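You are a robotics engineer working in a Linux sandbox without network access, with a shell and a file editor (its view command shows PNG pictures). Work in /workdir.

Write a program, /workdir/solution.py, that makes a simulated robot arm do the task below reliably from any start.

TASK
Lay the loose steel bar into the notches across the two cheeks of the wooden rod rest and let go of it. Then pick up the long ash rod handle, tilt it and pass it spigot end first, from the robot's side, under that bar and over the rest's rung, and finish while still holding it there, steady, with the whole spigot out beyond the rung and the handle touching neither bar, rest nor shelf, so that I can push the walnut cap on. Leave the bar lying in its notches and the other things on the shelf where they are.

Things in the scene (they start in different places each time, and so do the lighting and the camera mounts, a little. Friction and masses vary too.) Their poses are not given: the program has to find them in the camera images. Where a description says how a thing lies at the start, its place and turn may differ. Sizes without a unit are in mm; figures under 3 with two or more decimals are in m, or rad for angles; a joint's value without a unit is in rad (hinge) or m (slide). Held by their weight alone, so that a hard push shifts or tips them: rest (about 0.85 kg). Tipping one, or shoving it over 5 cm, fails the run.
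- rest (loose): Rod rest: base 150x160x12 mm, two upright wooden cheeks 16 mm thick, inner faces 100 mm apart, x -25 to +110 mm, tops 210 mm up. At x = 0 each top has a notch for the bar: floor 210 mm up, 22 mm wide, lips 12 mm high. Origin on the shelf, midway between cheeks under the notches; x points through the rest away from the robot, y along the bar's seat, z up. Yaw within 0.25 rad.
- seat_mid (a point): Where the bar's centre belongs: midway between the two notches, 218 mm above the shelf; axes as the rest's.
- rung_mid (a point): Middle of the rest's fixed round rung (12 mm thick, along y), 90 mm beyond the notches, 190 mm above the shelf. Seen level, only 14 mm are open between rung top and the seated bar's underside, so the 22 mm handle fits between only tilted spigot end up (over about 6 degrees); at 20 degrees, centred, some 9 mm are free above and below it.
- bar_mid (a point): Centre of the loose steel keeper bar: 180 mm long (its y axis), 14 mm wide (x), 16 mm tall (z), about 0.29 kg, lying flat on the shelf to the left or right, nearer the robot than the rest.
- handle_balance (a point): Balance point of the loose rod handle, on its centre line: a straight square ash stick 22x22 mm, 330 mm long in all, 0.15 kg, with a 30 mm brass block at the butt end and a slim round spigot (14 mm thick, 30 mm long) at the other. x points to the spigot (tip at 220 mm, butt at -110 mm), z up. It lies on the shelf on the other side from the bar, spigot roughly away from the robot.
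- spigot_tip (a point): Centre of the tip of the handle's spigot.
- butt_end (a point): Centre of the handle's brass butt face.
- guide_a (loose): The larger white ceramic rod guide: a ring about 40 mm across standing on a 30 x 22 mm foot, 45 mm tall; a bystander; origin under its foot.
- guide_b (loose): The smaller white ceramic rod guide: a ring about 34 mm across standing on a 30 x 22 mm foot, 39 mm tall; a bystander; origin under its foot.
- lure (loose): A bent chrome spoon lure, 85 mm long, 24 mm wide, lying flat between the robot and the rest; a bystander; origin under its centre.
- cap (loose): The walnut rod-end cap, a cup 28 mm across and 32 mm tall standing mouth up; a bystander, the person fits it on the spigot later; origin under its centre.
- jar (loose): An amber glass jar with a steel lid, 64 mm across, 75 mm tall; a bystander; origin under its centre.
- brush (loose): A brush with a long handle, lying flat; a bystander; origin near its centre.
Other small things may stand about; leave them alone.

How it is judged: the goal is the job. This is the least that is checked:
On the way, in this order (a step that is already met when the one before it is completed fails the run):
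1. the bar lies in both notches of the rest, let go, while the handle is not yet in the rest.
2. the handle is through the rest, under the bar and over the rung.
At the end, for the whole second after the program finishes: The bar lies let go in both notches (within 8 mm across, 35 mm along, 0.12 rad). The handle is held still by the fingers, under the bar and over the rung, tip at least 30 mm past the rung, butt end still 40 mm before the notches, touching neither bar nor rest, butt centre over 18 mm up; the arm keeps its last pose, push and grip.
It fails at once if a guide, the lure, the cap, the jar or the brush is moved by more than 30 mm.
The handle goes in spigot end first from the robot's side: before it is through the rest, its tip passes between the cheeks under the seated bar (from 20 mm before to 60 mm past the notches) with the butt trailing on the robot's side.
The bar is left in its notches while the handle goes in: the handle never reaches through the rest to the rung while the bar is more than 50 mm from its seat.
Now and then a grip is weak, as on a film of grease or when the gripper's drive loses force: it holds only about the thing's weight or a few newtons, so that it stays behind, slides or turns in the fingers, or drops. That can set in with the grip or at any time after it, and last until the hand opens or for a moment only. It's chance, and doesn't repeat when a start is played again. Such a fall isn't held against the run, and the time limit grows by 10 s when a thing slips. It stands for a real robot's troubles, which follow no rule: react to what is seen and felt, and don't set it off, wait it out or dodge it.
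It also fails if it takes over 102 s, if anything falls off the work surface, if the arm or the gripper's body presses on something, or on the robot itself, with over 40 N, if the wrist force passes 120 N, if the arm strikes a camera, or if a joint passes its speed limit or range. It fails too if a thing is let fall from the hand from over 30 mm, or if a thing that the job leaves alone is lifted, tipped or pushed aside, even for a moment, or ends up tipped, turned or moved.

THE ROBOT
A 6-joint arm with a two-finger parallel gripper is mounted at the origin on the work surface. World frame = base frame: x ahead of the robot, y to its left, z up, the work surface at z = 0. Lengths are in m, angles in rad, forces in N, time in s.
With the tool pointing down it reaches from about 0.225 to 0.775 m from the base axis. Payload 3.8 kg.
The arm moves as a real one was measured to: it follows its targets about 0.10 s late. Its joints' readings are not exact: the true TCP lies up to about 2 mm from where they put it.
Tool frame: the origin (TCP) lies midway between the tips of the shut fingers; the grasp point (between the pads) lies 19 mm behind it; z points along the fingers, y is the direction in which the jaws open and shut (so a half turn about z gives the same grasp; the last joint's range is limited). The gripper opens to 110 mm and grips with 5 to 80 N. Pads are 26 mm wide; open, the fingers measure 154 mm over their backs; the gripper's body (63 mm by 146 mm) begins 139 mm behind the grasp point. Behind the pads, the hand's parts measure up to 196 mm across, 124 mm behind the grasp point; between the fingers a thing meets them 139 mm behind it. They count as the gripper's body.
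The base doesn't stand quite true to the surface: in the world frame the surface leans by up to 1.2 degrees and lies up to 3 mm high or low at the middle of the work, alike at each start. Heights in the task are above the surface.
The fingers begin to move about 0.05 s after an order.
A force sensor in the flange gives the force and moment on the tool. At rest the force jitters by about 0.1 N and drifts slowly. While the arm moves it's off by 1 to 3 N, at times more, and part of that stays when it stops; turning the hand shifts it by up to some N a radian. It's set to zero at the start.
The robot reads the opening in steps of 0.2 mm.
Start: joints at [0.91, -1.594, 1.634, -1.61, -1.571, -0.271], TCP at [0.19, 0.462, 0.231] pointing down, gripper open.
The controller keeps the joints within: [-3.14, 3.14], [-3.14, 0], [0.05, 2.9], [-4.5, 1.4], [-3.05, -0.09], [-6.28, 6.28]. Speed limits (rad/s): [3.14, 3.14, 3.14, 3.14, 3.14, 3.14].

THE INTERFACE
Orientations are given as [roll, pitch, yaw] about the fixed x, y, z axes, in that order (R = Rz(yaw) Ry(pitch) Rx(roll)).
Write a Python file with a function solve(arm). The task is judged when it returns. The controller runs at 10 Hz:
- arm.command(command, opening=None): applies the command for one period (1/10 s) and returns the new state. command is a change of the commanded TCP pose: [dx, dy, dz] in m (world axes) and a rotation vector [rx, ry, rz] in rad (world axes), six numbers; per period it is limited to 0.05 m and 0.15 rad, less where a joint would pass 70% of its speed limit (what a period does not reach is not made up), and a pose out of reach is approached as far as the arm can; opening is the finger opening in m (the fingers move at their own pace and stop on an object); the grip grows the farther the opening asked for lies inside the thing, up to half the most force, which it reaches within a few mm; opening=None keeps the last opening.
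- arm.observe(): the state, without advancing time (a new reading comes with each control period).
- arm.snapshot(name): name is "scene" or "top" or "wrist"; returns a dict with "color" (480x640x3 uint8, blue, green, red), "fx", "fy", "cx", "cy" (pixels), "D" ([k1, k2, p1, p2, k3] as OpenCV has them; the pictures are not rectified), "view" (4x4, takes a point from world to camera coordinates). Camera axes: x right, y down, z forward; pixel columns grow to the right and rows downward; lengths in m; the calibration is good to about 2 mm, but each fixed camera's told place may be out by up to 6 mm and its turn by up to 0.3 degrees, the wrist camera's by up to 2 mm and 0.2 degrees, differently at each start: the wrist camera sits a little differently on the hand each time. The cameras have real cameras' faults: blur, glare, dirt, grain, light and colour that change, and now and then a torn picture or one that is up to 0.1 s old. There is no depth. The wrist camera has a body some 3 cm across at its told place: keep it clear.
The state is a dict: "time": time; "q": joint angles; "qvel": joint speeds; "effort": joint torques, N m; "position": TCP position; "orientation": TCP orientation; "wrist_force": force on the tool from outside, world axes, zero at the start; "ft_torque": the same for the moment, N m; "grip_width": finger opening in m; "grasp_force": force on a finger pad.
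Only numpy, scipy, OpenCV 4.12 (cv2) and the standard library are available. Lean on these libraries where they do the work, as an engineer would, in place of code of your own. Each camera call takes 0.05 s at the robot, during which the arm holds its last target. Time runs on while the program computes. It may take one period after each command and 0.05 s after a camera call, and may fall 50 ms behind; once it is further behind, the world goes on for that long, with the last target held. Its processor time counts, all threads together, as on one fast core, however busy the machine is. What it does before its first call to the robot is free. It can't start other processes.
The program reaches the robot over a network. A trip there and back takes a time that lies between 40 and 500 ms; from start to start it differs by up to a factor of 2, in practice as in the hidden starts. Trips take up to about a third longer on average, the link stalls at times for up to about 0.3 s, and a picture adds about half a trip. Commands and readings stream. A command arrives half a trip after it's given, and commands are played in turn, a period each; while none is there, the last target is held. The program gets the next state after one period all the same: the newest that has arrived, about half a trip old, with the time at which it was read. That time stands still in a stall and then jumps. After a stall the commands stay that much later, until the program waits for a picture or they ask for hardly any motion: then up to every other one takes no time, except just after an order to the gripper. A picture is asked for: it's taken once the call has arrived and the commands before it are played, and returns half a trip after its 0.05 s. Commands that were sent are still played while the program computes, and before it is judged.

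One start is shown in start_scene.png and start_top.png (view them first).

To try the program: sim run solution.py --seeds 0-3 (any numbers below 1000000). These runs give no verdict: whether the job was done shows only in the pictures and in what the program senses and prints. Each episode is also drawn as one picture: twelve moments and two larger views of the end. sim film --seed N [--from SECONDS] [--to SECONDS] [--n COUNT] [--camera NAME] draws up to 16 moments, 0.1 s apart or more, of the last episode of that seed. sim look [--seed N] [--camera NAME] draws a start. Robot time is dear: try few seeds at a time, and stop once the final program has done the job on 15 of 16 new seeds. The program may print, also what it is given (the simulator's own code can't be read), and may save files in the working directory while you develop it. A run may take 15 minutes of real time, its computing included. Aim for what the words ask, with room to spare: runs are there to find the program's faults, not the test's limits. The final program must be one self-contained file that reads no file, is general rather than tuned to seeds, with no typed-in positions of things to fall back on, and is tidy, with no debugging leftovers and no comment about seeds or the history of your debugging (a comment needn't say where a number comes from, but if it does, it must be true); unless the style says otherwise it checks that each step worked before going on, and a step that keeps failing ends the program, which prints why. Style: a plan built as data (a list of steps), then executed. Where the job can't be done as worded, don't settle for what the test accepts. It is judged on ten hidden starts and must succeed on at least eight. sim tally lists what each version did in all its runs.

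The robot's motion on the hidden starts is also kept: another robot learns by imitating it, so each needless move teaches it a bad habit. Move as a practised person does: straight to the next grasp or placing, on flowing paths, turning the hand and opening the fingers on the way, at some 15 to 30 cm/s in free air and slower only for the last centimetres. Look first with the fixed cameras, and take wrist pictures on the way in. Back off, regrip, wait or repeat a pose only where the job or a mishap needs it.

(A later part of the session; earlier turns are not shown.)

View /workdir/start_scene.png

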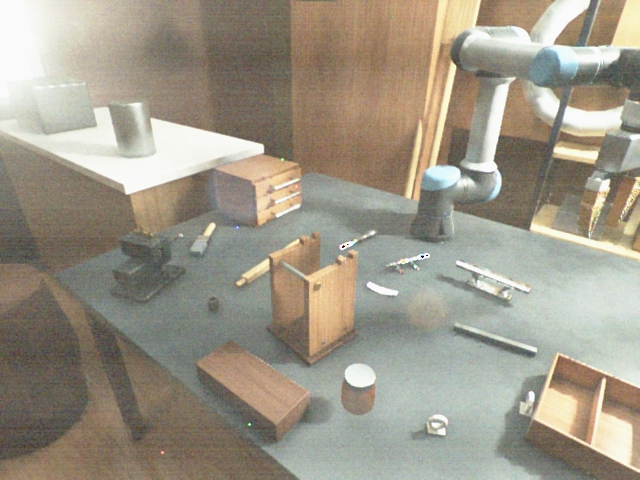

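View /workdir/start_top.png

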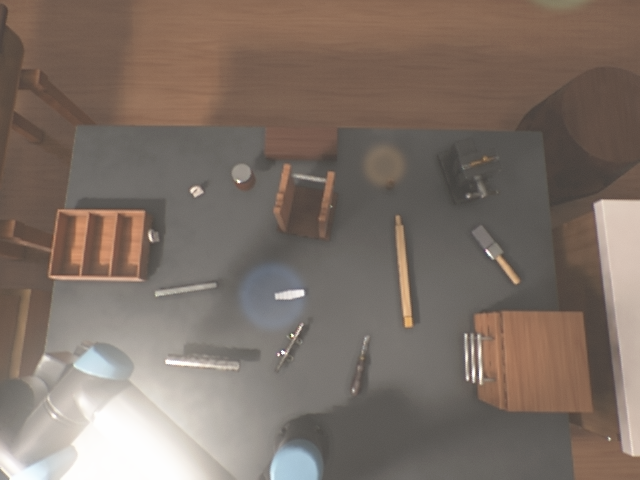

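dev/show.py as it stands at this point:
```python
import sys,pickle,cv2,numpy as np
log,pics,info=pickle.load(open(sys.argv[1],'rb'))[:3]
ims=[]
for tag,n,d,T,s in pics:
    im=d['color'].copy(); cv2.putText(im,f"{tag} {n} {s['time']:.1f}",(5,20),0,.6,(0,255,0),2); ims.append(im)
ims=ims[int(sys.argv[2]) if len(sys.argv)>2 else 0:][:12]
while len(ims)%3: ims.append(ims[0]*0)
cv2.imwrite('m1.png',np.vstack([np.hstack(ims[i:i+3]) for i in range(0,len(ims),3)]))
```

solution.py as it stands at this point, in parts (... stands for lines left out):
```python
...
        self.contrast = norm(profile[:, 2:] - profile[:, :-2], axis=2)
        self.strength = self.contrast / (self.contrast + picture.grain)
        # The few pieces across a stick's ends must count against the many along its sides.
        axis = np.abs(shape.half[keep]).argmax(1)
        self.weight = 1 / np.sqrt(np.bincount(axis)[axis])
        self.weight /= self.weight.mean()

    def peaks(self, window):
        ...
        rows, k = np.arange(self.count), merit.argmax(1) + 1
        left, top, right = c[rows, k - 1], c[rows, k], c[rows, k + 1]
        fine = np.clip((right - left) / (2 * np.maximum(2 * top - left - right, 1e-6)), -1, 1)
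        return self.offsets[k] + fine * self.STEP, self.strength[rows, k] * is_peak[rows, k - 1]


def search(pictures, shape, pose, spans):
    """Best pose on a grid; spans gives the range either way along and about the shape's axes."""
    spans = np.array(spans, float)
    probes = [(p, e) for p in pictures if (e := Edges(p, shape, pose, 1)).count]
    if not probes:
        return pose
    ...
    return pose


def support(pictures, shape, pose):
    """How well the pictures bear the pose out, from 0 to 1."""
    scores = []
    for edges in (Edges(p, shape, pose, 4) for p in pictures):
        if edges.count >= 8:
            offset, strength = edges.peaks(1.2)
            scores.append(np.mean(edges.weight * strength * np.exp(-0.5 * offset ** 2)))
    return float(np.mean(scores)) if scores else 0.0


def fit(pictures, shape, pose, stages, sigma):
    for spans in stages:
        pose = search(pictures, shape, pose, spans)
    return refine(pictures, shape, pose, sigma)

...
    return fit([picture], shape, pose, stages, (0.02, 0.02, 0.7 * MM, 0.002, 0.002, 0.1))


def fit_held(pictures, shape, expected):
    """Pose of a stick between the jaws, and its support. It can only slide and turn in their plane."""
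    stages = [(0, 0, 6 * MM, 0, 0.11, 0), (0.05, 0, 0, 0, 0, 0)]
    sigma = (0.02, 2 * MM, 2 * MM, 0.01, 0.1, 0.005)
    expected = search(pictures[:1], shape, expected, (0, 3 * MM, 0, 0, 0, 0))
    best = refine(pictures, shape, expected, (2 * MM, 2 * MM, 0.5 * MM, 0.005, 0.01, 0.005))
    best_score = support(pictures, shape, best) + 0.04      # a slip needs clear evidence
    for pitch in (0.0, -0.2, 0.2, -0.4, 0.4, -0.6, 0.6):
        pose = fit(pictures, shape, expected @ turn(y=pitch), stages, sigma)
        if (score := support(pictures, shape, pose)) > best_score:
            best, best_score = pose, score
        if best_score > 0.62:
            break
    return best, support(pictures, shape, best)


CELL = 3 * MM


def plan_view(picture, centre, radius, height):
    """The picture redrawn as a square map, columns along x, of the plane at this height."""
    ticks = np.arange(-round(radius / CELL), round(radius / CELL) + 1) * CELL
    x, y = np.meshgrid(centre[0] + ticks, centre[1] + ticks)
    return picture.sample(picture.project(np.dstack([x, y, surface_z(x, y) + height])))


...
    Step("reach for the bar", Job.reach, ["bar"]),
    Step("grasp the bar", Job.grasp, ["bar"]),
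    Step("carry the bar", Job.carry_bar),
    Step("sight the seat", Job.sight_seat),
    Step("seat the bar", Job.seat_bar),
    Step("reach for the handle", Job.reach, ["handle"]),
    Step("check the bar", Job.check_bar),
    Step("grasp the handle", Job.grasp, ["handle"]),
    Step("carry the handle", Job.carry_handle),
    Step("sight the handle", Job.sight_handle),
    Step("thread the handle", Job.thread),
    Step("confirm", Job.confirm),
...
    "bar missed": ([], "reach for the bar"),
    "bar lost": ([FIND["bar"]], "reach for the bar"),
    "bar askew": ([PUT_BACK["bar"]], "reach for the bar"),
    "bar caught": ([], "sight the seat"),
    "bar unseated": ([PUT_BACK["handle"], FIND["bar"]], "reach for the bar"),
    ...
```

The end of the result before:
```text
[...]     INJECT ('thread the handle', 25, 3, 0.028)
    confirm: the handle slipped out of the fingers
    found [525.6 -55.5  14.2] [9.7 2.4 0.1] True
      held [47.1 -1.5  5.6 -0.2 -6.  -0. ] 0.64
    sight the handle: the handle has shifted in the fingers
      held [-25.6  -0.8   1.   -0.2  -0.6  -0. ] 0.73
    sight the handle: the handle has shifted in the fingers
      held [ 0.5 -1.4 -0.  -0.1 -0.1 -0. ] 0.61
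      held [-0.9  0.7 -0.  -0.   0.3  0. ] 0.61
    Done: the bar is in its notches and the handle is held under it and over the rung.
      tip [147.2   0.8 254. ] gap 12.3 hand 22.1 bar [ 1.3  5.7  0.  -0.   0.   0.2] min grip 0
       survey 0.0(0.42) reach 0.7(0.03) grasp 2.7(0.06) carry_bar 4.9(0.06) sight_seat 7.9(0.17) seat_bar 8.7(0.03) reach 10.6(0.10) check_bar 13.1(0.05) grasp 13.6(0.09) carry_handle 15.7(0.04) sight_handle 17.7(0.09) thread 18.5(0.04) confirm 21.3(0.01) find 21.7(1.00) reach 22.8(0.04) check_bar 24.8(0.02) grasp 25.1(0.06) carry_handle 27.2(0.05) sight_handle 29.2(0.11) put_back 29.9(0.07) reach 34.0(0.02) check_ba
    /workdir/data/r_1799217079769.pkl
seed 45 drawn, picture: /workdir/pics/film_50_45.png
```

```bash
cd /workdir; python3 dev/show.py data/r_1799217079769.pkl 9; cp m1.png m2.png; python3 dev/show.py data/r_1799217000589.pkl 9; cp m1.png m3.png; python3 -c "
import pickle,cv2,numpy as np
a=pickle.load(open('data/r_1799216875983.pkl','rb'))[1]; b=pickle.load(open('data/r_1799216899105.pkl','rb'))[1]
cv2.imwrite('m1.png',np.vstack([np.hstack([a[i][2]['color'] for i in (0,2,6)]),np.hstack([b[i][2]['color'] for i in (-3,-2,-1)])]))"
```

View /workdir/m1.png

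View /workdir/m2.png

View /workdir/m3.png

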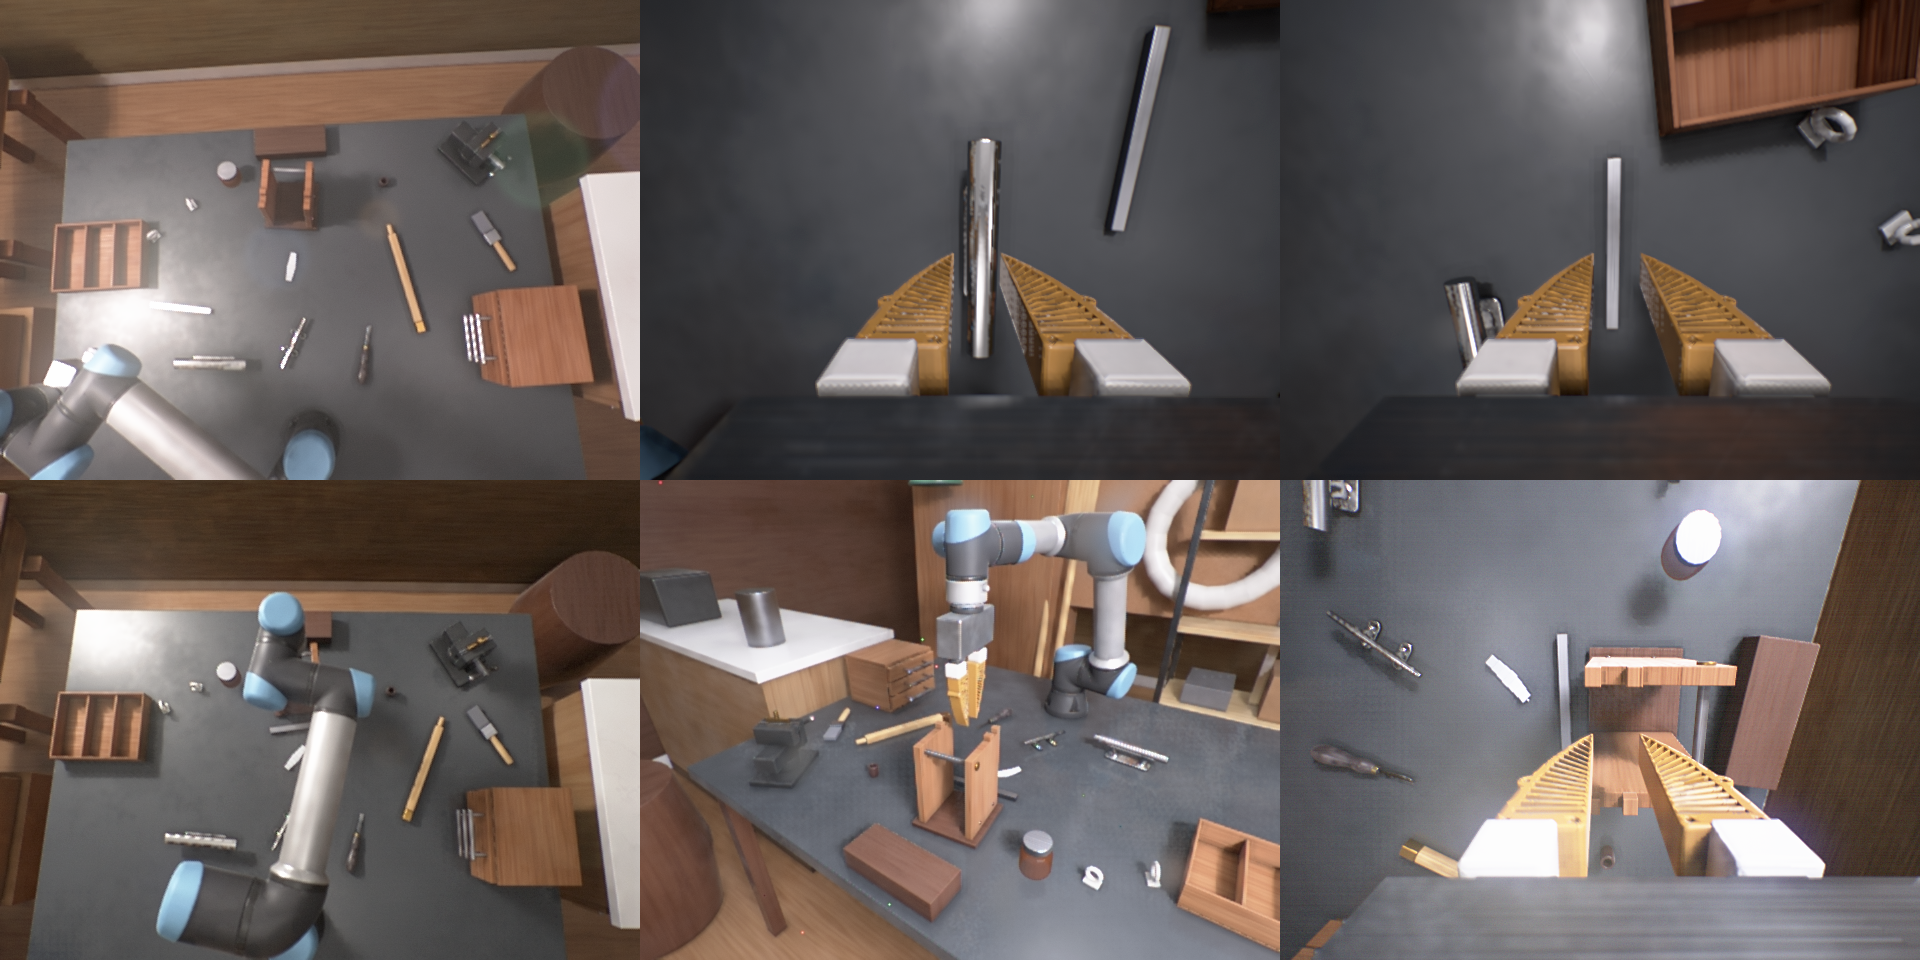

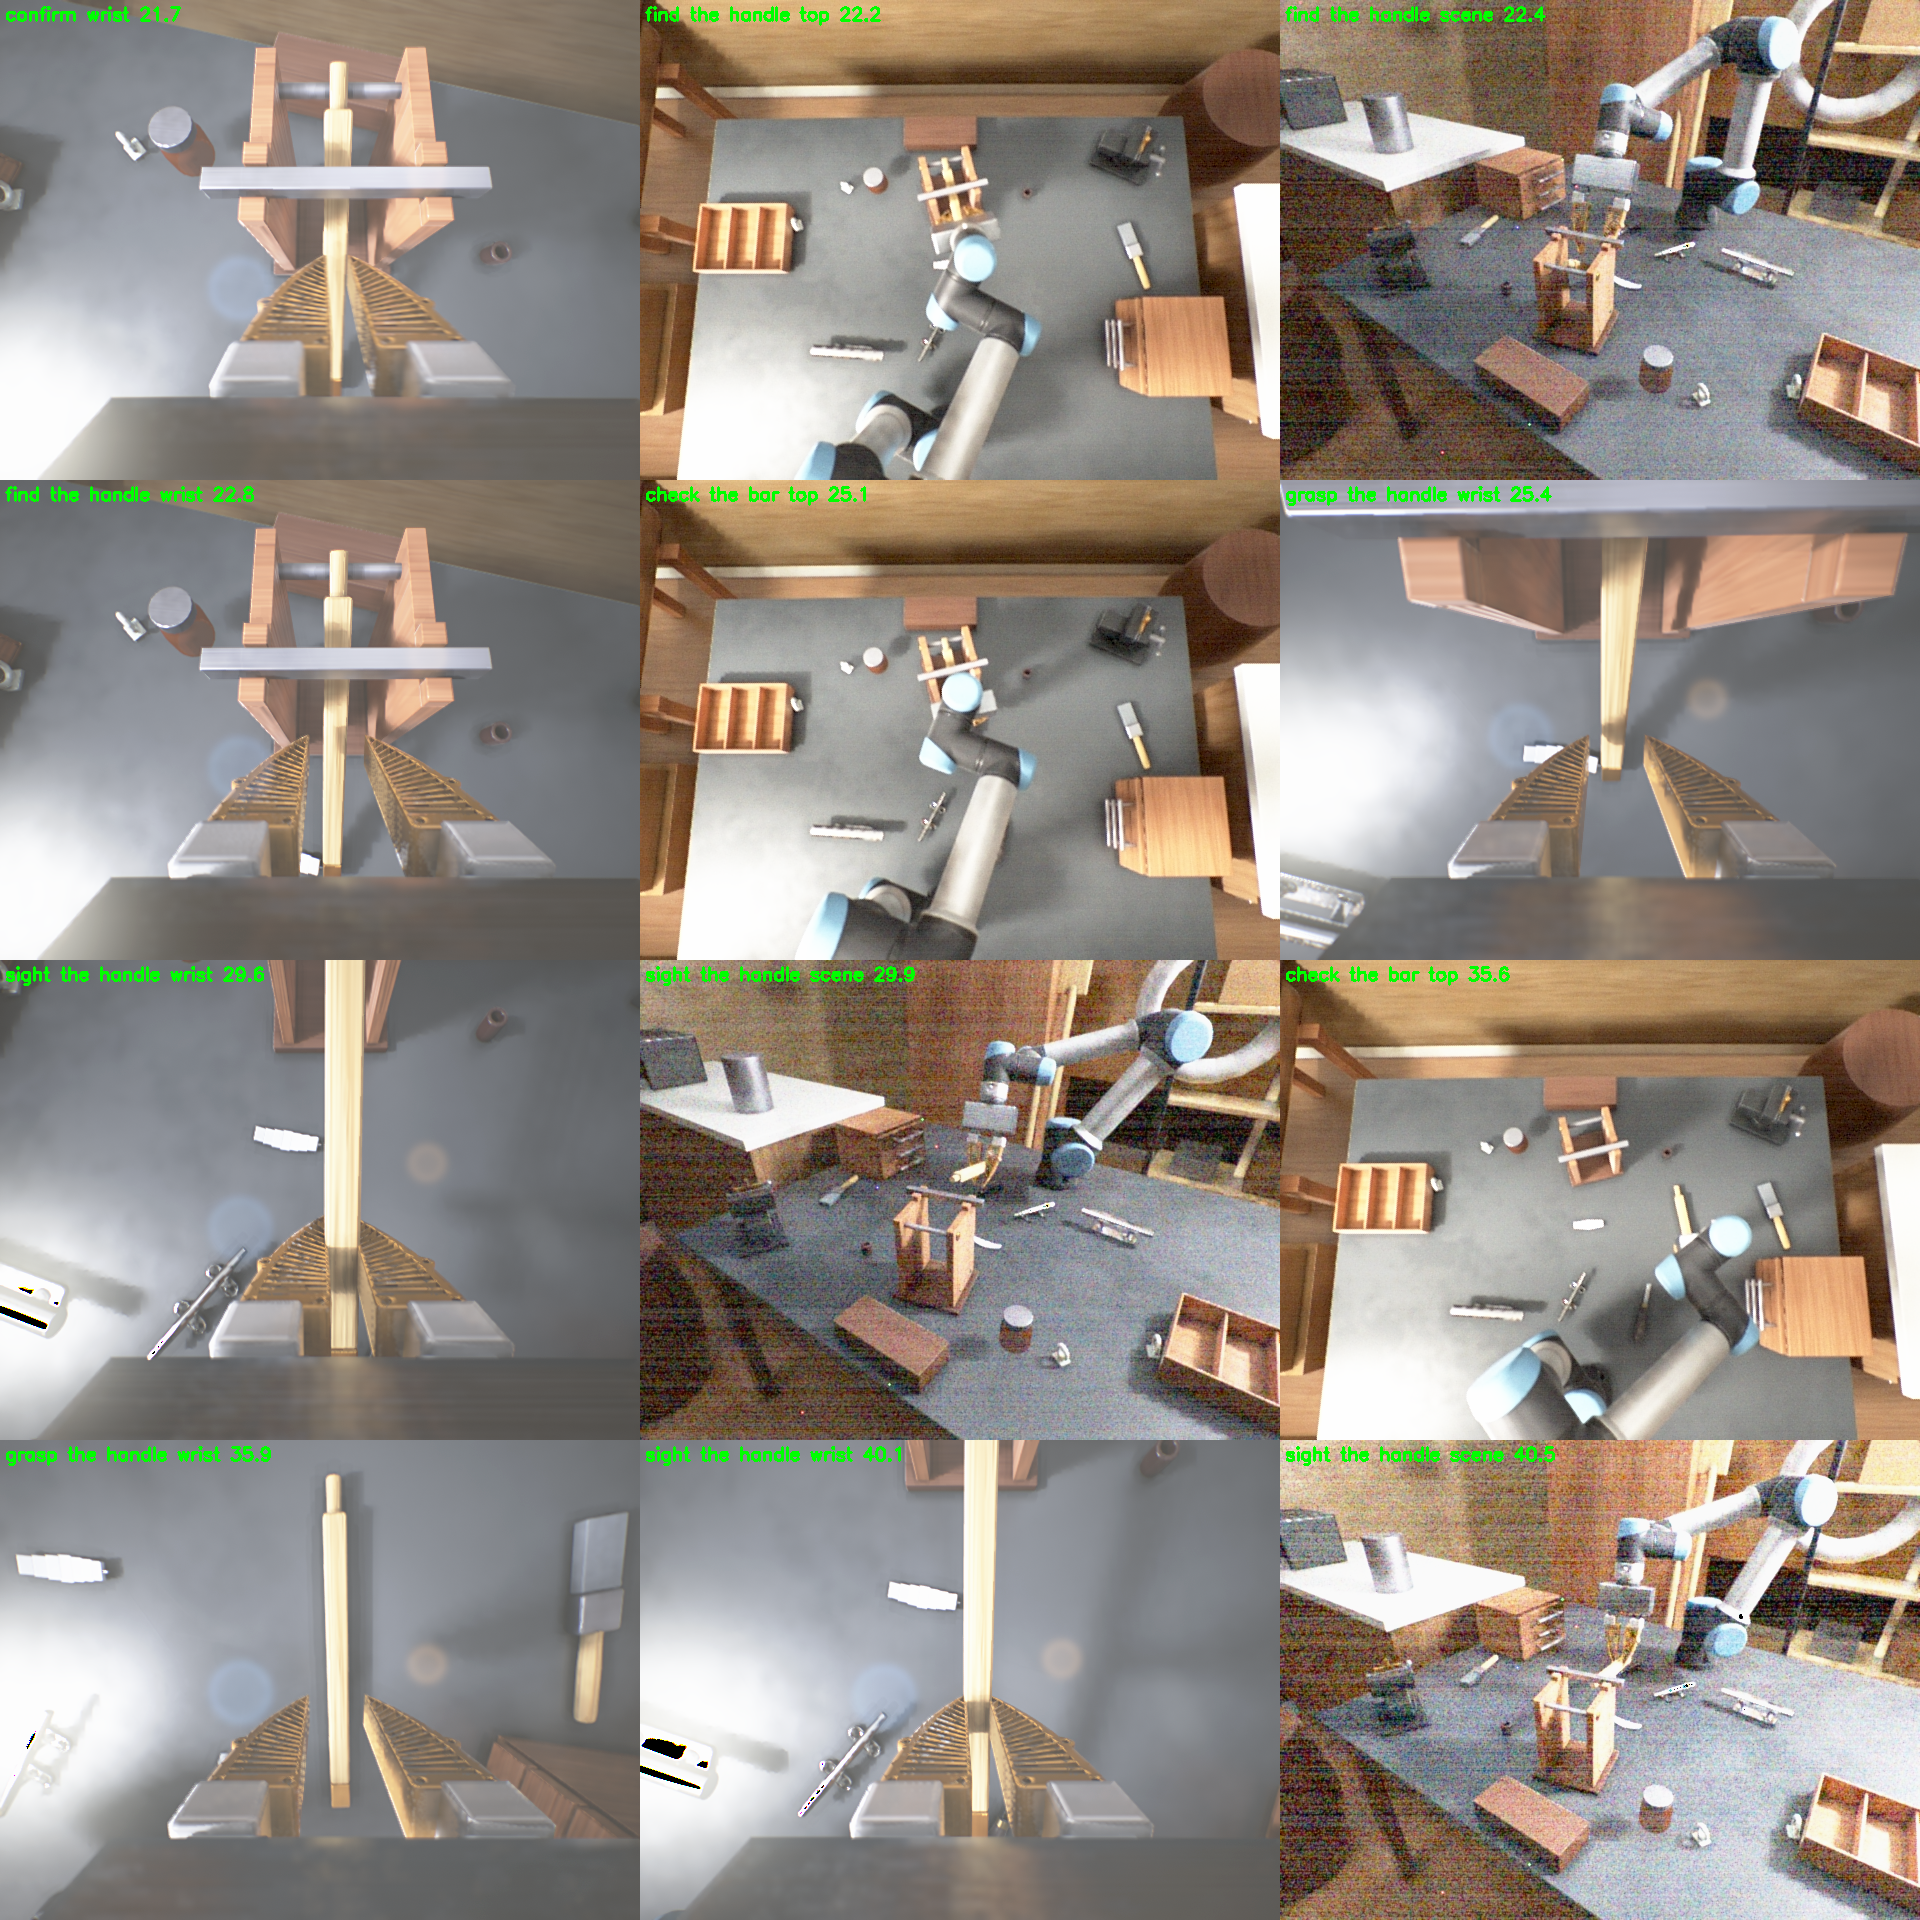

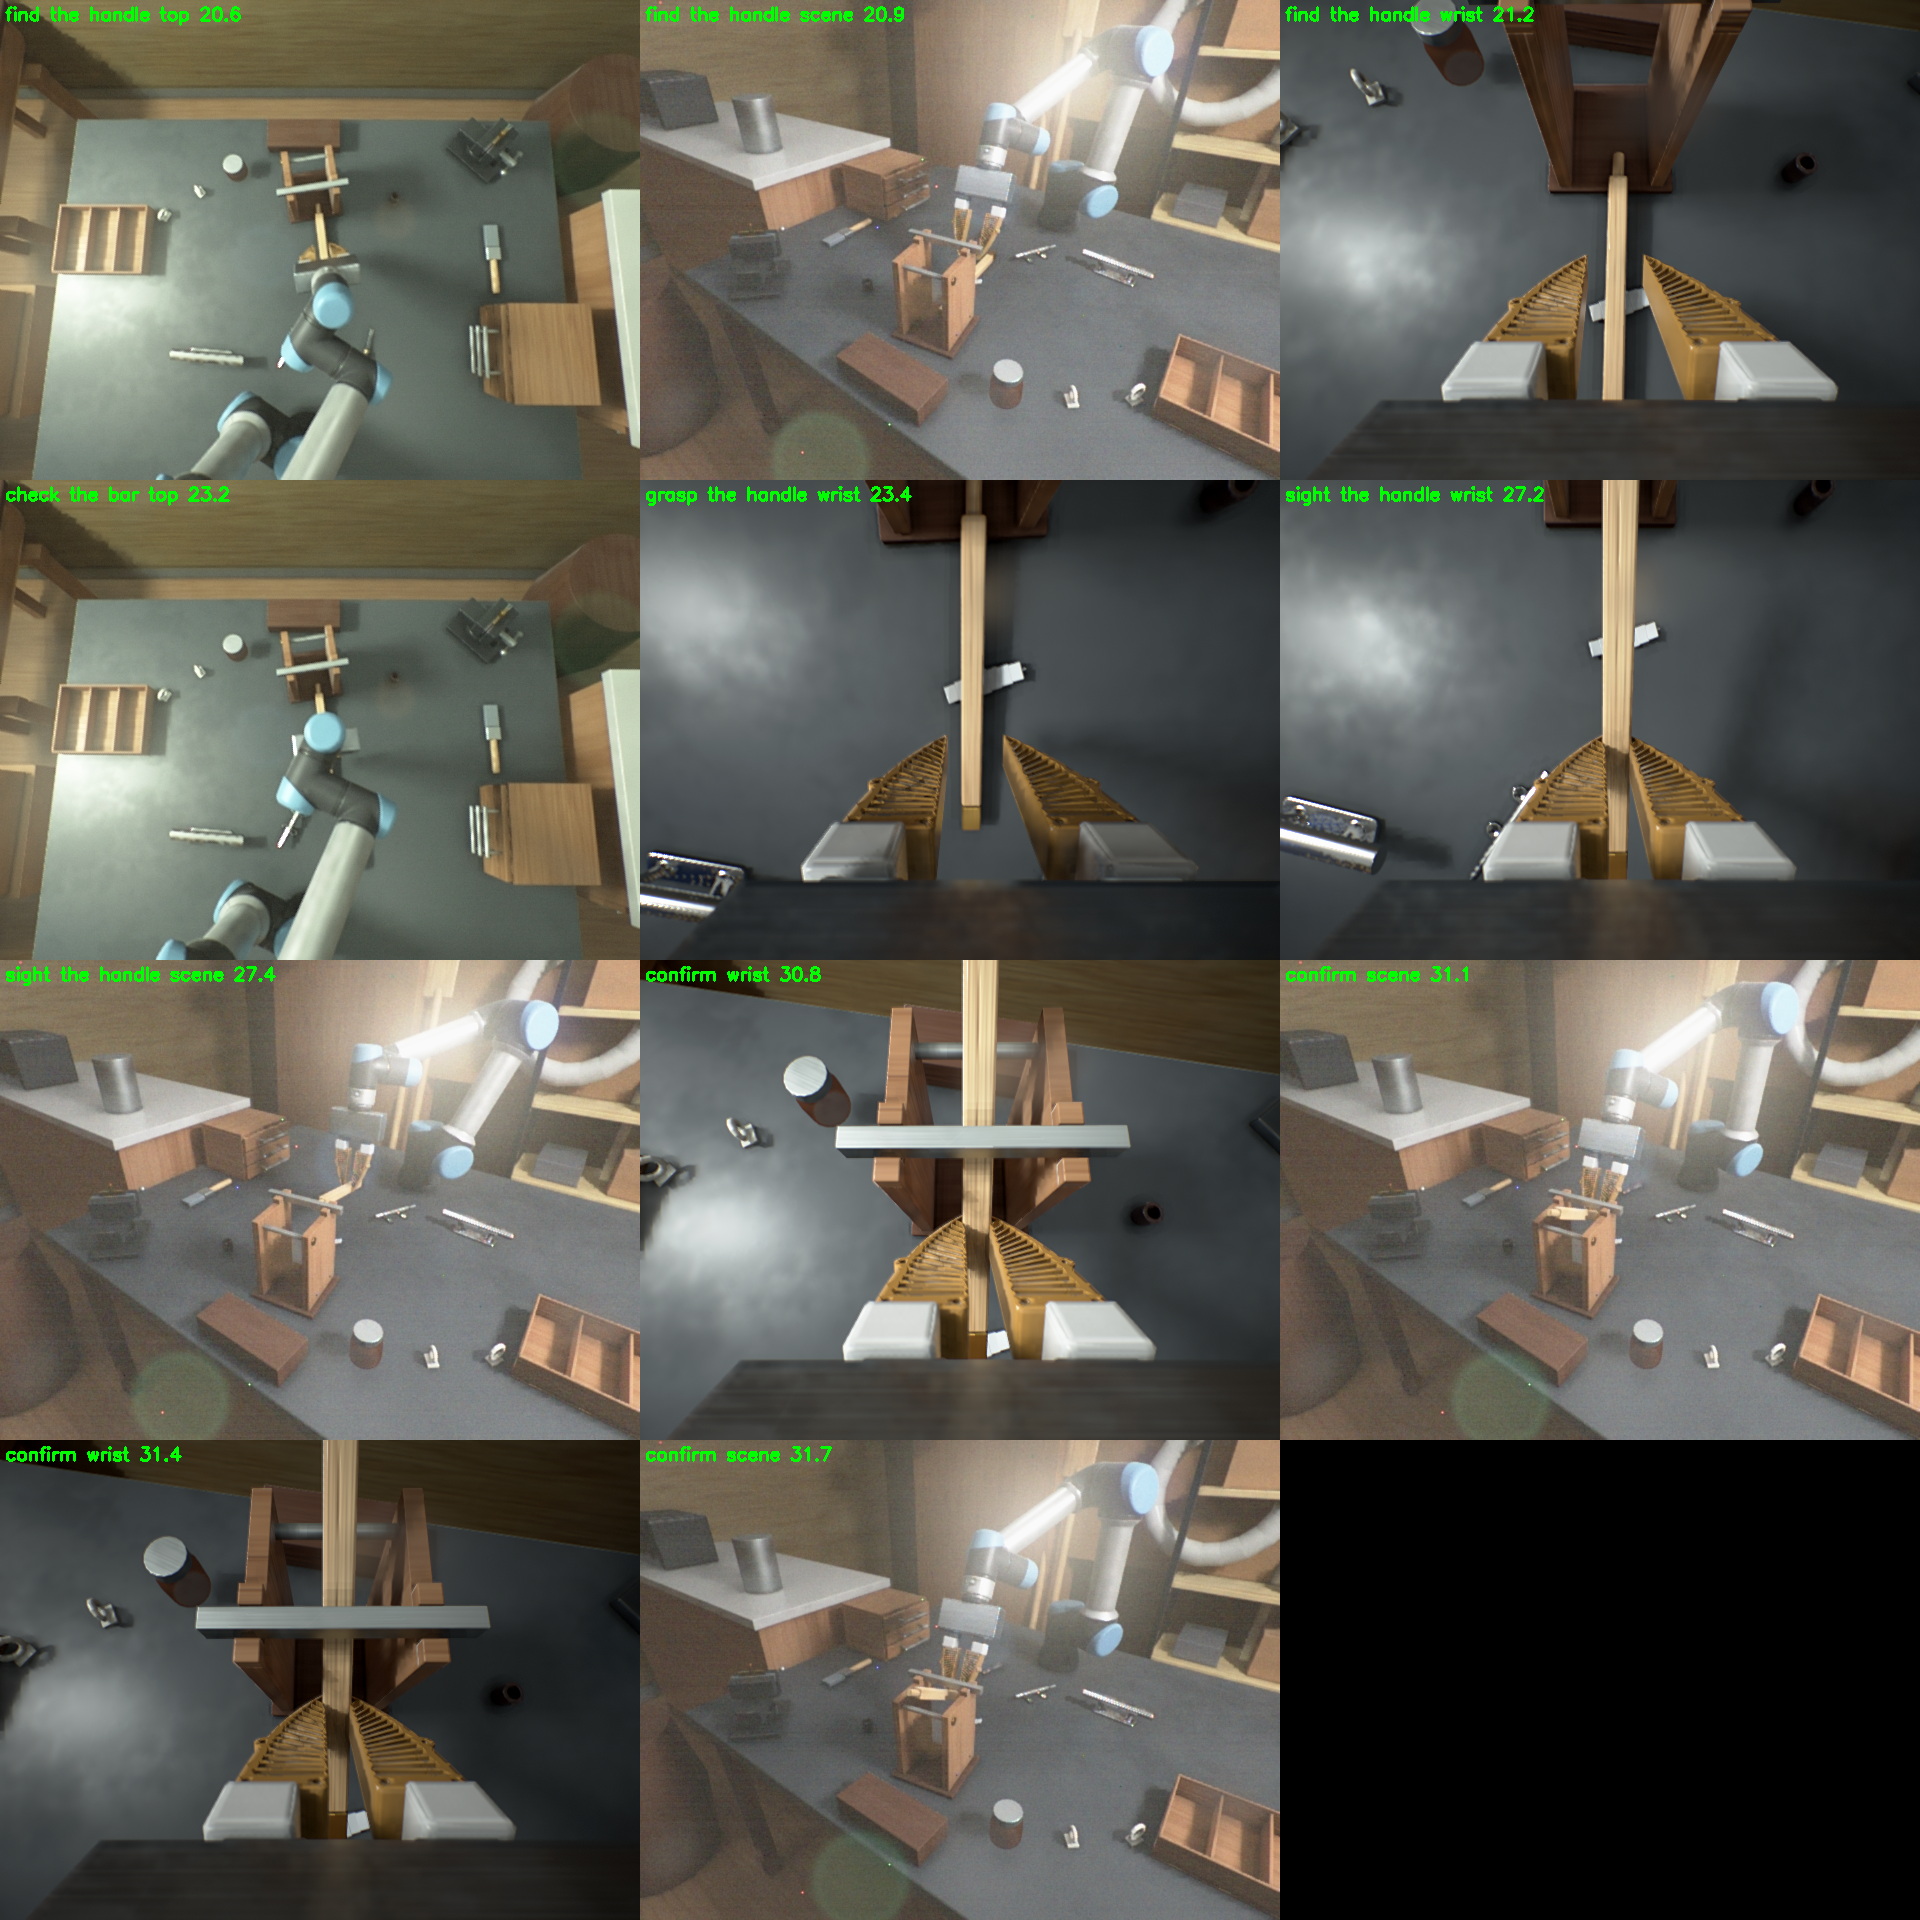

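```bash
cd /workdir; python3 - <<'E'
s=open('solution.py').read()
def rep(a,b,new):
    global s
    i=s.index(a); j=s.index(b,i); s=s[:i]+new+s[j:]
def sub(a,b):
    global s
    assert s.count(a)==1,a
    s=s.replace(a,b)
sub('''        axis = np.abs(shape.half[keep]).argmax(1)
        self.weight = 1 / np.sqrt(np.bincount(axis)[axis])
''','''        self.axis = np.abs(shape.half[keep]).argmax(1)
        self.weight = 1 / np.sqrt(np.bincount(self.axis)[self.axis])
''')
sub('''self.strength[rows, k] * is_peak[rows, k - 1]
''','''self.strength[rows, k] * is_peak[rows, k - 1]

    def match(self, tolerance):
        """Per piece, from 0 to 1: whether the picture has an edge there."""
        offset, strength = self.peaks(1.2 * tolerance)
        return strength * np.exp(-0.5 * (offset / tolerance) ** 2)
''')
rep('def support(','def fit(','''def support(pictures, shape, pose):
    """How well the pictures bear the pose out, from 0 to 1."""
    scores = [np.mean(e.weight * e.match(1.0)) for p in pictures if (e := Edges(p, shape, pose, 4)).count >= 8]
    return float(np.mean(scores)) if scores else 0.0


def evidence(pictures, shape, pose):
    """Edges found less edges missed. Fair between poses of a stick that show more or less of it."""
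    found = [e for p in pictures if (e := Edges(p, shape, pose, 5)).count]
    return sum(np.where(e.axis, 4, 1) @ (e.match(1.4) - 0.45) for e in found) / len(shape.mid)


''')
rep('def fit_held(','CELL = ','''def fit_held(pictures, shape, expected):
    """Pose of a stick between the jaws, and its support. It can only slide and turn in their plane."""
    def merit(pose):
        return evidence(pictures, shape, pose)

    sigma = (3 * MM, 2 * MM, 2 * MM, 0.01, 0.1, 0.005)
    unmoved = fit(pictures[:1], shape, expected, [(0, 3 * MM, 0, 0, 0, 0)], (MM, 2 * MM, 0.3 * MM, 0.002, 0.002, 0.004))
    nearby = refine(pictures, shape, unmoved, (2 * MM, 2 * MM, 2 * MM, 0.01, 0.005, 0.005))
    tries = []
    for pitch in (0.0, -0.15, 0.15, -0.3, 0.3, -0.5, 0.5):
        tries.append(fit(pictures, shape, unmoved @ turn(y=pitch), [(0, 0, 8 * MM, 0, 0.11, 0)], sigma))
        if support(pictures, shape, tries[0]) > 0.62:
            break
    moved = max(tries, key=merit)
    moved = max((moved @ shift(x) for x in np.arange(-0.06, 0.061, 0.003)), key=merit)
    moved = max(refine(pictures, shape, moved, sigma),
                fit(pictures, shape, moved, [(0, 0, 5 * MM, 0, 0.05, 0)], sigma), key=merit)
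    if merit(moved) > merit(nearby) + MARGIN:     # a slip needs clear evidence
        return moved, support(pictures, shape, moved)
    return unmoved, support(pictures, shape, nearby)


MARGIN = 0.08
''')
open('solution.py','w').write(s)
E
cat > dev/t6.py <<'E'
import sys,pickle,glob,time; sys.path[:0]=['.','dev']
import solution as V; from solution import *
np.set_printoptions(precision=0,suppress=True,linewidth=200); U=np.array([1e3]*3+[57.3]*3)
M={'carrybar':'sight the seat','carryh':'sight the handle','thread':'confirm'}
def one(f):
    log,pics,info=pickle.load(open(f,'rb')); rest=info['rest']; out=[]
    if 'amend' not in info:
        sc=Picture(pics[1][2],[]); Q=refine([sc],REST,fit_resting(sc,REST,rest,.018,.02),(0.01, 0.01, 0.004, 0.003, 0.003, 0.01)); info['amend']={'scene':Q@inv(rest)}
    for a,b in zip(pics,pics[1:]):
        t=M.get(a[0],a[0])
        if t not in M.values() or (a[1],b[1])!=('wrist','scene') or a[0]!=b[0]: continue
        sh,h=(BAR,-.004) if 'seat' in t else (HANDLE,-.007); ps=[]
        for _,n,d,T,s in(a,b):
            p=Picture(d,[(hand_shape(s['grip_width']),T),(REST,rest)]+([(BAR,rest@SEAT)] if sh is HANDLE else [])); p.view=p.view@info['amend'].get(n,np.eye(4)); ps.append(p)
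        E=T@inv(shift(z=h)@turn(y=np.pi)); o=[]
        for G in(E,E@turn(y=.06),E@shift(.025),E@shift(-.025,0,.003)@turn(y=-.25)):
            t0=time.process_time(); B,s=fit_held(ps,sh,G); o.append('%-17s %.2f'%((change(E,B)*U)[[0,2,4]]+0.0,s))
            if G is E: o[-1]+=' %.2fs'%(time.process_time()-t0)
        out.append('%s %-8s %s'%(f[-10:-4],t[-7:],' | '.join(o)))
    return out
from multiprocessing import Pool
for o in Pool(4).map(one,sorted(glob.glob('data/old/r_*'))+sorted(glob.glob('data/r_*'))): print('\n'.join(o))
E
export OPENBLAS_NUM_THREADS=1; python3 dev/t6.py
```

```text
895571 he seat  [-27.  -3.   1.]  0.68 0.33s | [-26.  -2.   1.]  0.68 | [-27.  -3.   1.]  0.68 | [-27.   0.  -2.]  0.67
895571  handle  [ 0. -0.  0.]     0.75 0.21s | [-1. -5. -0.]     0.73 | [-1. -5. -0.]     0.74 | [-20.   6.   4.]  0.65
895571 confirm  [ 0. -0.  0.]     0.66 0.19s | [-0. -3. -1.]     0.67 | [-3. -5. -1.]     0.66 | [-26.   8. -28.]  0.50
897516 he seat  [ 0. -0. -0.]     0.74 0.17s | [ 0. -1.  0.]     0.75 | [ 0. -1.  0.]     0.74 | [-1. -1.  0.]     0.74
897516  handle  [ 0. -0.  0.]     0.67 0.23s | [ 2. -1. -0.]     0.69 | [25. -0.  0.]     0.56 | [ 0. -2. -1.]     0.70
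897516 confirm  [ 0. -0. -0.]     0.70 0.23s | [ 1. -2. -0.]     0.72 | [ 2. -1.  0.]     0.73 | [-1. -1.  0.]     0.71
902121 he seat  [-0. -0. -0.]     0.68 0.28s | [-0. -1. -0.]     0.69 | [-2. -1. -0.]     0.69 | [-0. -1. -0.]     0.69
902121  handle  [ 0. -0. -0.]     0.68 0.31s | [2. 1. 0.]        0.69 | [25. -0. -0.]     0.57 | [-2.  2.  1.]     0.68
902121 confirm  [ 0. -0. -0.]     0.67 0.24s | [ 1. -0.  1.]     0.70 | [25. -0. -0.]     0.60 | [2. 0. 1.]        0.69
016218 he seat  [0. 0. 0.]        0.62 0.24s | [ 0.  1. -0.]     0.64 | [25. -0.  0.]     0.45 | [-31.   6. -41.]  0.47
016218  handle  [ 0. -0.  0.]     0.69 0.23s | [-7. -0. -0.]     0.64 | [-4.  0.  0.]     0.70 | [-7. -0. -0.]     0.65
016218 confirm  [ 0. -0. -0.]     0.68 0.23s | [-6. -1.  0.]     0.66 | [-5. -1.  0.]     0.70 | [-27.  -7. -15.]  0.55
019694 he seat  [-0. -0.  0.]     0.63 0.24s | [-1. -1.  0.]     0.63 | [-1. -1.  0.]     0.63 | [-1. -1.  0.]     0.63
019694  handle  [ 0. -0.  0.]     0.59 0.48s | [-0.  0.  3.]     0.54 | [25. -0.  0.]     0.53 | [-30.   7.   4.]  0.50
019694 confirm  [ 0. -0. -0.]     0.62 0.22s | [-0.  0.  3.]     0.54 | [-1. -2. -0.]     0.63 | [-1. -2.  0.]     0.63
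021724 he seat  [-0. -0. -0.]     0.73 0.18s | [-0. -0. -0.]     0.73 | [-2. -0. -0.]     0.70 | [-0. -0. -0.]     0.72
021724  handle  [ 0.  0. -0.]     0.68 0.21s | [33.  1. -0.]     0.67 | [25.  0. -0.]     0.61 | [5. 4. 1.]        0.73
021724 confirm  [ 0. -0.  0.]     0.70 0.23s | [ 2. -1. -0.]     0.72 | [-3. -2. -1.]     0.71 | [ 3. -1.  0.]     0.73
022837 he seat  [-0. -0. -0.]     0.62 0.20s | [-0. -1.  1.]     0.62 | [ 0. -0.  0.]     0.63 | [-0. -1.  1.]     0.62
022837  handle  [-0. -0.  0.]     0.66 0.28s | [ 0. -5. -1.]     0.68 | [-4.  7.  7.]     0.60 | [ 1. -4. -1.]     0.67
022837 confirm  [-0.  0.  0.]     0.57 0.37s | [ 0. -0.  3.]     0.46 | [-7. -6. -1.]     0.62 | [-6. -5. -1.]     0.61
060119 he seat  [-0. -0. -0.]     0.72 0.17s | [-0. -2. -0.]     0.73 | [-2. -2. -0.]     0.72 | [-0. -2. -1.]     0.73
060119  handle  [ 0. -0. -0.]     0.72 0.22s | [ 1. -2. -1.]     0.72 | [-2. -4. -2.]     0.71 | [ 2. -0. -0.]     0.75
060119 confirm  [ 0.  0. -0.]     0.67 0.23s | [ 1. -2. -0.]     0.69 | [-0. -3. -1.]     0.70 | [-23.   8.  -9.]  0.63
068373 he seat  [-0. -0.  0.]     0.68 0.18s | [-0. -1.  0.]     0.68 | [-2. -1. -0.]     0.67 | [-0. -1. -0.]     0.68
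068373  handle  [ 0. -0. -0.]     0.65 0.21s | [ 0. -0.  3.]     0.61 | [25.  0.  0.]     0.61 | [-7. -2. -0.]     0.65
068373 confirm  [-0.  0. -0.]     0.59 0.38s | [ 0. -0.  3.]     0.53 | [25. -0. -0.]     0.53 | [-9. -4. -1.]     0.62
069733 he seat  [-0. -0. -0.]     0.64 0.17s | [-0. -1. -1.]     0.65 | [-0. -1. -1.]     0.65 | [-25.   2. -41.]  0.50
069733  handle  [ 0. -0.  0.]     0.76 0.22s | [ 3. -0. -1.]     0.78 | [ 4.  0. -0.]     0.79 | [ 4. -0. -0.]     0.78
069733 confirm  [ 0. -0. -0.]     0.71 0.24s | [1. 0. 0.]        0.71 | [1. 0. 0.]        0.70 | [1. 0. 0.]        0.71
072384 he seat  [ 0. -0. -0.]     0.74 0.18s | [-0. -0. -0.]     0.74 | [-2. -0. -0.]     0.71 | [-0. -0. -0.]     0.74
072384  handle  [ 0. -0.  0.]     0.62 0.25s | [ 3. -0.  0.]     0.67 | [3. 0. 0.]        0.67 | [4. 0. 0.]        0.67
072384 confirm  [ 0. -0. -0.]     0.71 0.23s | [ 2. -2.  0.]     0.71 | [ 2. -2.  0.]     0.71 | [ 2. -2.  0.]     0.72
105247 he seat  [-0. -0. -0.]     0.71 0.18s | [-0. -1.  0.]     0.71 | [-0. -1.  0.]     0.72 | [-0. -1.  0.]     0.71
105247  handle  [-0.  0.  0.]     0.55 0.40s | [-0.  0.  3.]     0.55 | [-1. -4.  0.]     0.62 | [-8. -7. -1.]     0.60
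105247 confirm  [-0.  0.  0.]     0.63 0.21s | [-6. -3. -1.]     0.65 | [-9. -5. -1.]     0.65 | [-4. -3. -1.]     0.67
110014 he seat  [-0. -0. -0.]     0.64 0.17s | [-1. -1. -0.]     0.65 | [-1. -0.  0.]     0.64 | [-1. -1. -0.]     0.65
110014  handle  [-0.  0. -0.]     0.72 0.22s | [ 0. -0.  3.]     0.61 | [25.  0. -0.]     0.63 | [-1. -1.  0.]     0.75
110014 confirm  [ 0.  0. -0.]     0.65 0.20s | [-7. -2. -0.]     0.65 | [-8. -3. -0.]     0.67 | [-8. -3. -0.]     0.67
684494 he seat  [ 0. -0. -0.]     0.66 0.18s | [ 0.  1. -0.]     0.66 | [ 0.  1. -0.]     0.66 | [ 0.  0. -0.]     0.64
684494  handle  [-0. -0.  0.]     0.64 0.21s | [-0.  0.  3.]     0.60 | [25. -0.  0.]     0.58 | [ 2. -3. -0.]     0.66
684494 confirm  [-0.  0.  0.]     0.64 0.25s | [ 0. -0.  3.]     0.59 | [-6. -5. -2.]     0.67 | [-7. -0.  0.]     0.68
687644 he seat  [-0. -0. -0.]     0.65 0.14s | [-0.  0.  3.]     0.57 | [ 0. -3. -0.]     0.63 | [-0. -2.  0.]     0.65
687644  handle  [ 0. -0. -0.]     0.64 0.19s | [15. -0.  0.]     0.65 | [25. -0. -0.]     0.59 | [ 6. -1. -0.]     0.63
687644 confirm  [ 0. -0. -0.]     0.58 0.37s | [-7. -2. -0.]     0.62 | [-6. -1. -0.]     0.60 | [-27.   9.  -8.]  0.55
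687771 he seat  [-0. -0. -0.]     0.68 0.17s | [-1.  1.  0.]     0.68 | [-1. -0.  0.]     0.69 | [-12.  -3.  -9.]  0.43
687771  handle  [ 0. -0.  0.]     0.66 0.22s | [ 2.  0. -0.]     0.66 | [ 3.  0. -0.]     0.66 | [6. 3. 1.]        0.72
687771 confirm  [ 0. -0. -0.]     0.65 0.22s | [ 1. -1. -0.]     0.67 | [ 1. -2. -0.]     0.67 | [-0. -1.  0.]     0.65
689097 he seat  [-0. -0. -0.]     0.70 0.17s | [-0. -1. -0.]     0.70 | [-2. -1. -0.]     0.69 | [-2. -1. -0.]     0.69
689097  handle  [ 0. -0. -0.]     0.60 0.40s | [-5. -2.  0.]     0.62 | [25. -0. -0.]     0.57 | [-3. -2.  0.]     0.63
689097 confirm  [ 0. -0. -0.]     0.63 0.23s | [-4. -3.  0.]     0.67 | [-7. -2.  0.]     0.63 | [-5. -2.  0.]     0.64
721414 he seat  [-0. -0. -0.]     0.60 0.31s | [-1. -0.  0.]     0.60 | [-1. -0.  0.]     0.60 | [-1.  0.  0.]     0.60
721414  handle  [ 0. -0. -0.]     0.61 0.39s | [-3. -8.  5.]     0.57 | [25. -0. -0.]     0.55 | [ 7. -3.  8.]     0.56
721414 confirm  [ 0.  0. -0.]     0.64 0.23s | [ 1. -2. -0.]     0.69 | [25. -0. -0.]     0.53 | [ 3. -1.  0.]     0.68
723974 he seat  [-0. -0. -0.]     0.69 0.16s | [-1.  0.  0.]     0.70 | [0. 0. 0.]        0.66 | [-16.   6.   6.]  0.49
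723974  handle  [ 0.  0. -0.]     0.65 0.22s | [7. 2. 0.]        0.69 | [4. 3. 1.]        0.70 | [6. 3. 0.]        0.67
723974 confirm  [ 0.  0. -0.]     0.63 0.43s | [-3.  0.  0.]     0.62 | [-3. -0.  0.]     0.63 | [-4. -0.  0.]     0.63
821188 he seat  [-0. -0. -0.]     0.63 0.19s | [-1.  1. -0.]     0.61 | [-1.  0. -0.]     0.63 | [-1.  0. -0.]     0.62
821188  handle  [-0. -0.  0.]     0.62 0.44s | [-8.  0.  0.]     0.65 | [-9.  1.  0.]     0.65 | [-9.  0.  0.]     0.65
821188 confirm  [ 0. -0.  0.]     0.69 0.23s | [-3. -0. -0.]     0.73 | [-2. -2. -1.]     0.73 | [-1. -0. -1.]     0.72
875983 he seat  [-0. -0. -0.]     0.67 0.13s | [-0.  1. -0.]     0.66 | [25. -0. -0.]     0.41 | [-0.  1. -0.]     0.67
875983  handle  [-0. -0.  0.]     0.70 0.25s | [ 0. -0.  3.]     0.64 | [-2. -0.  0.]     0.70 | [5. 2. 1.]        0.74
875983 confirm  [-0. -0.  0.]     0.68 0.22s | [-0. -2. -1.]     0.72 | [-3. -1.  0.]     0.73 | [-2. -1.  0.]     0.73
899105 he seat  [ 0. -0. -0.]     0.64 0.18s | [ 1. -0.  0.]     0.65 | [ 1. -0.  0.]     0.64 | [-4. -0.  0.]     0.60
944452 he seat  [-0. -0. -0.]     0.65 0.17s | [-0. -0. -0.]     0.68 | [-0. -0. -0.]     0.67 | [-37.  -5. -46.]  0.47
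944452  handle  [ 0.  0. -0.]     0.67 0.20s | [-11.  -2.   0.]  0.67 | [-6. -4. -1.]     0.70 | [-4. -2.  0.]     0.70
944452 confirm  [ 0. -0. -0.]     0.66 0.23s | [-4. -3. -0.]     0.69 | [-4. -1.  0.]     0.63 | [-10.  -3.  -1.]  0.65
000589 he seat  [ 0. -0.  0.]     0.71 0.26s | [ 0. -1. -0.]     0.71 | [-2. -1. -0.]     0.72 | [-2. -1. -0.]     0.72
000589  handle  [ 0. -0.  0.]     0.63 0.21s | [ 0. -0.  3.]     0.50 | [-7. -7. -2.]     0.64 | [12.  5.  6.]     0.59
000589  handle  [-0. -0.  0.]     0.53 0.20s | [-0.  0.  3.]     0.50 | [25. -0.  0.]     0.50 | [-9. -5.  2.]     0.53
000589 confirm  [-1.  3. -3.]     0.71 0.22s | [-0.  4. -3.]     0.71 | [-4.  1. -4.]     0.70 | [-1.  3. -3.]     0.71
000589 confirm  [-1.  3. -3.]     0.71 0.23s | [-1.  4. -3.]     0.71 | [-4.  1. -4.]     0.70 | [-1.  3. -3.]     0.71
079769 he seat  [ 0. -0. -0.]     0.59 0.26s | [ 0. -0. -1.]     0.59 | [ 1. -0. -1.]     0.59 | [ 1. -0. -1.]     0.59
079769  handle  [ 0. -0.  0.]     0.79 0.18s | [-0.  0.  3.]     0.53 | [25. -0. -0.]     0.51 | [-22.   2.   1.]  0.69
079769  handle  [-6.  5.  7.]     0.72 0.21s | [3. 2. 9.]        0.67 | [31.  6. 10.]     0.73 | [-3.  6. 11.]     0.70
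079769  handle  [-0.  0. -0.]     0.84 0.22s | [ 0. -0.  3.]     0.50 | [25.  0. -0.]     0.47 | [-0.  1. -1.]     0.84
079769  handle  [ 0. -0.  0.]     0.65 0.22s | [ 0. -0.  3.]     0.53 | [-4. -4. -3.]     0.72 | [ 2. -1. -0.]     0.75
079769 confirm  [-0.  0.  0.]     0.61 0.32s | [ 0. -0.  3.]     0.55 | [25. -0.  0.]     0.51 | [-25.   0.   7.]  0.49
```

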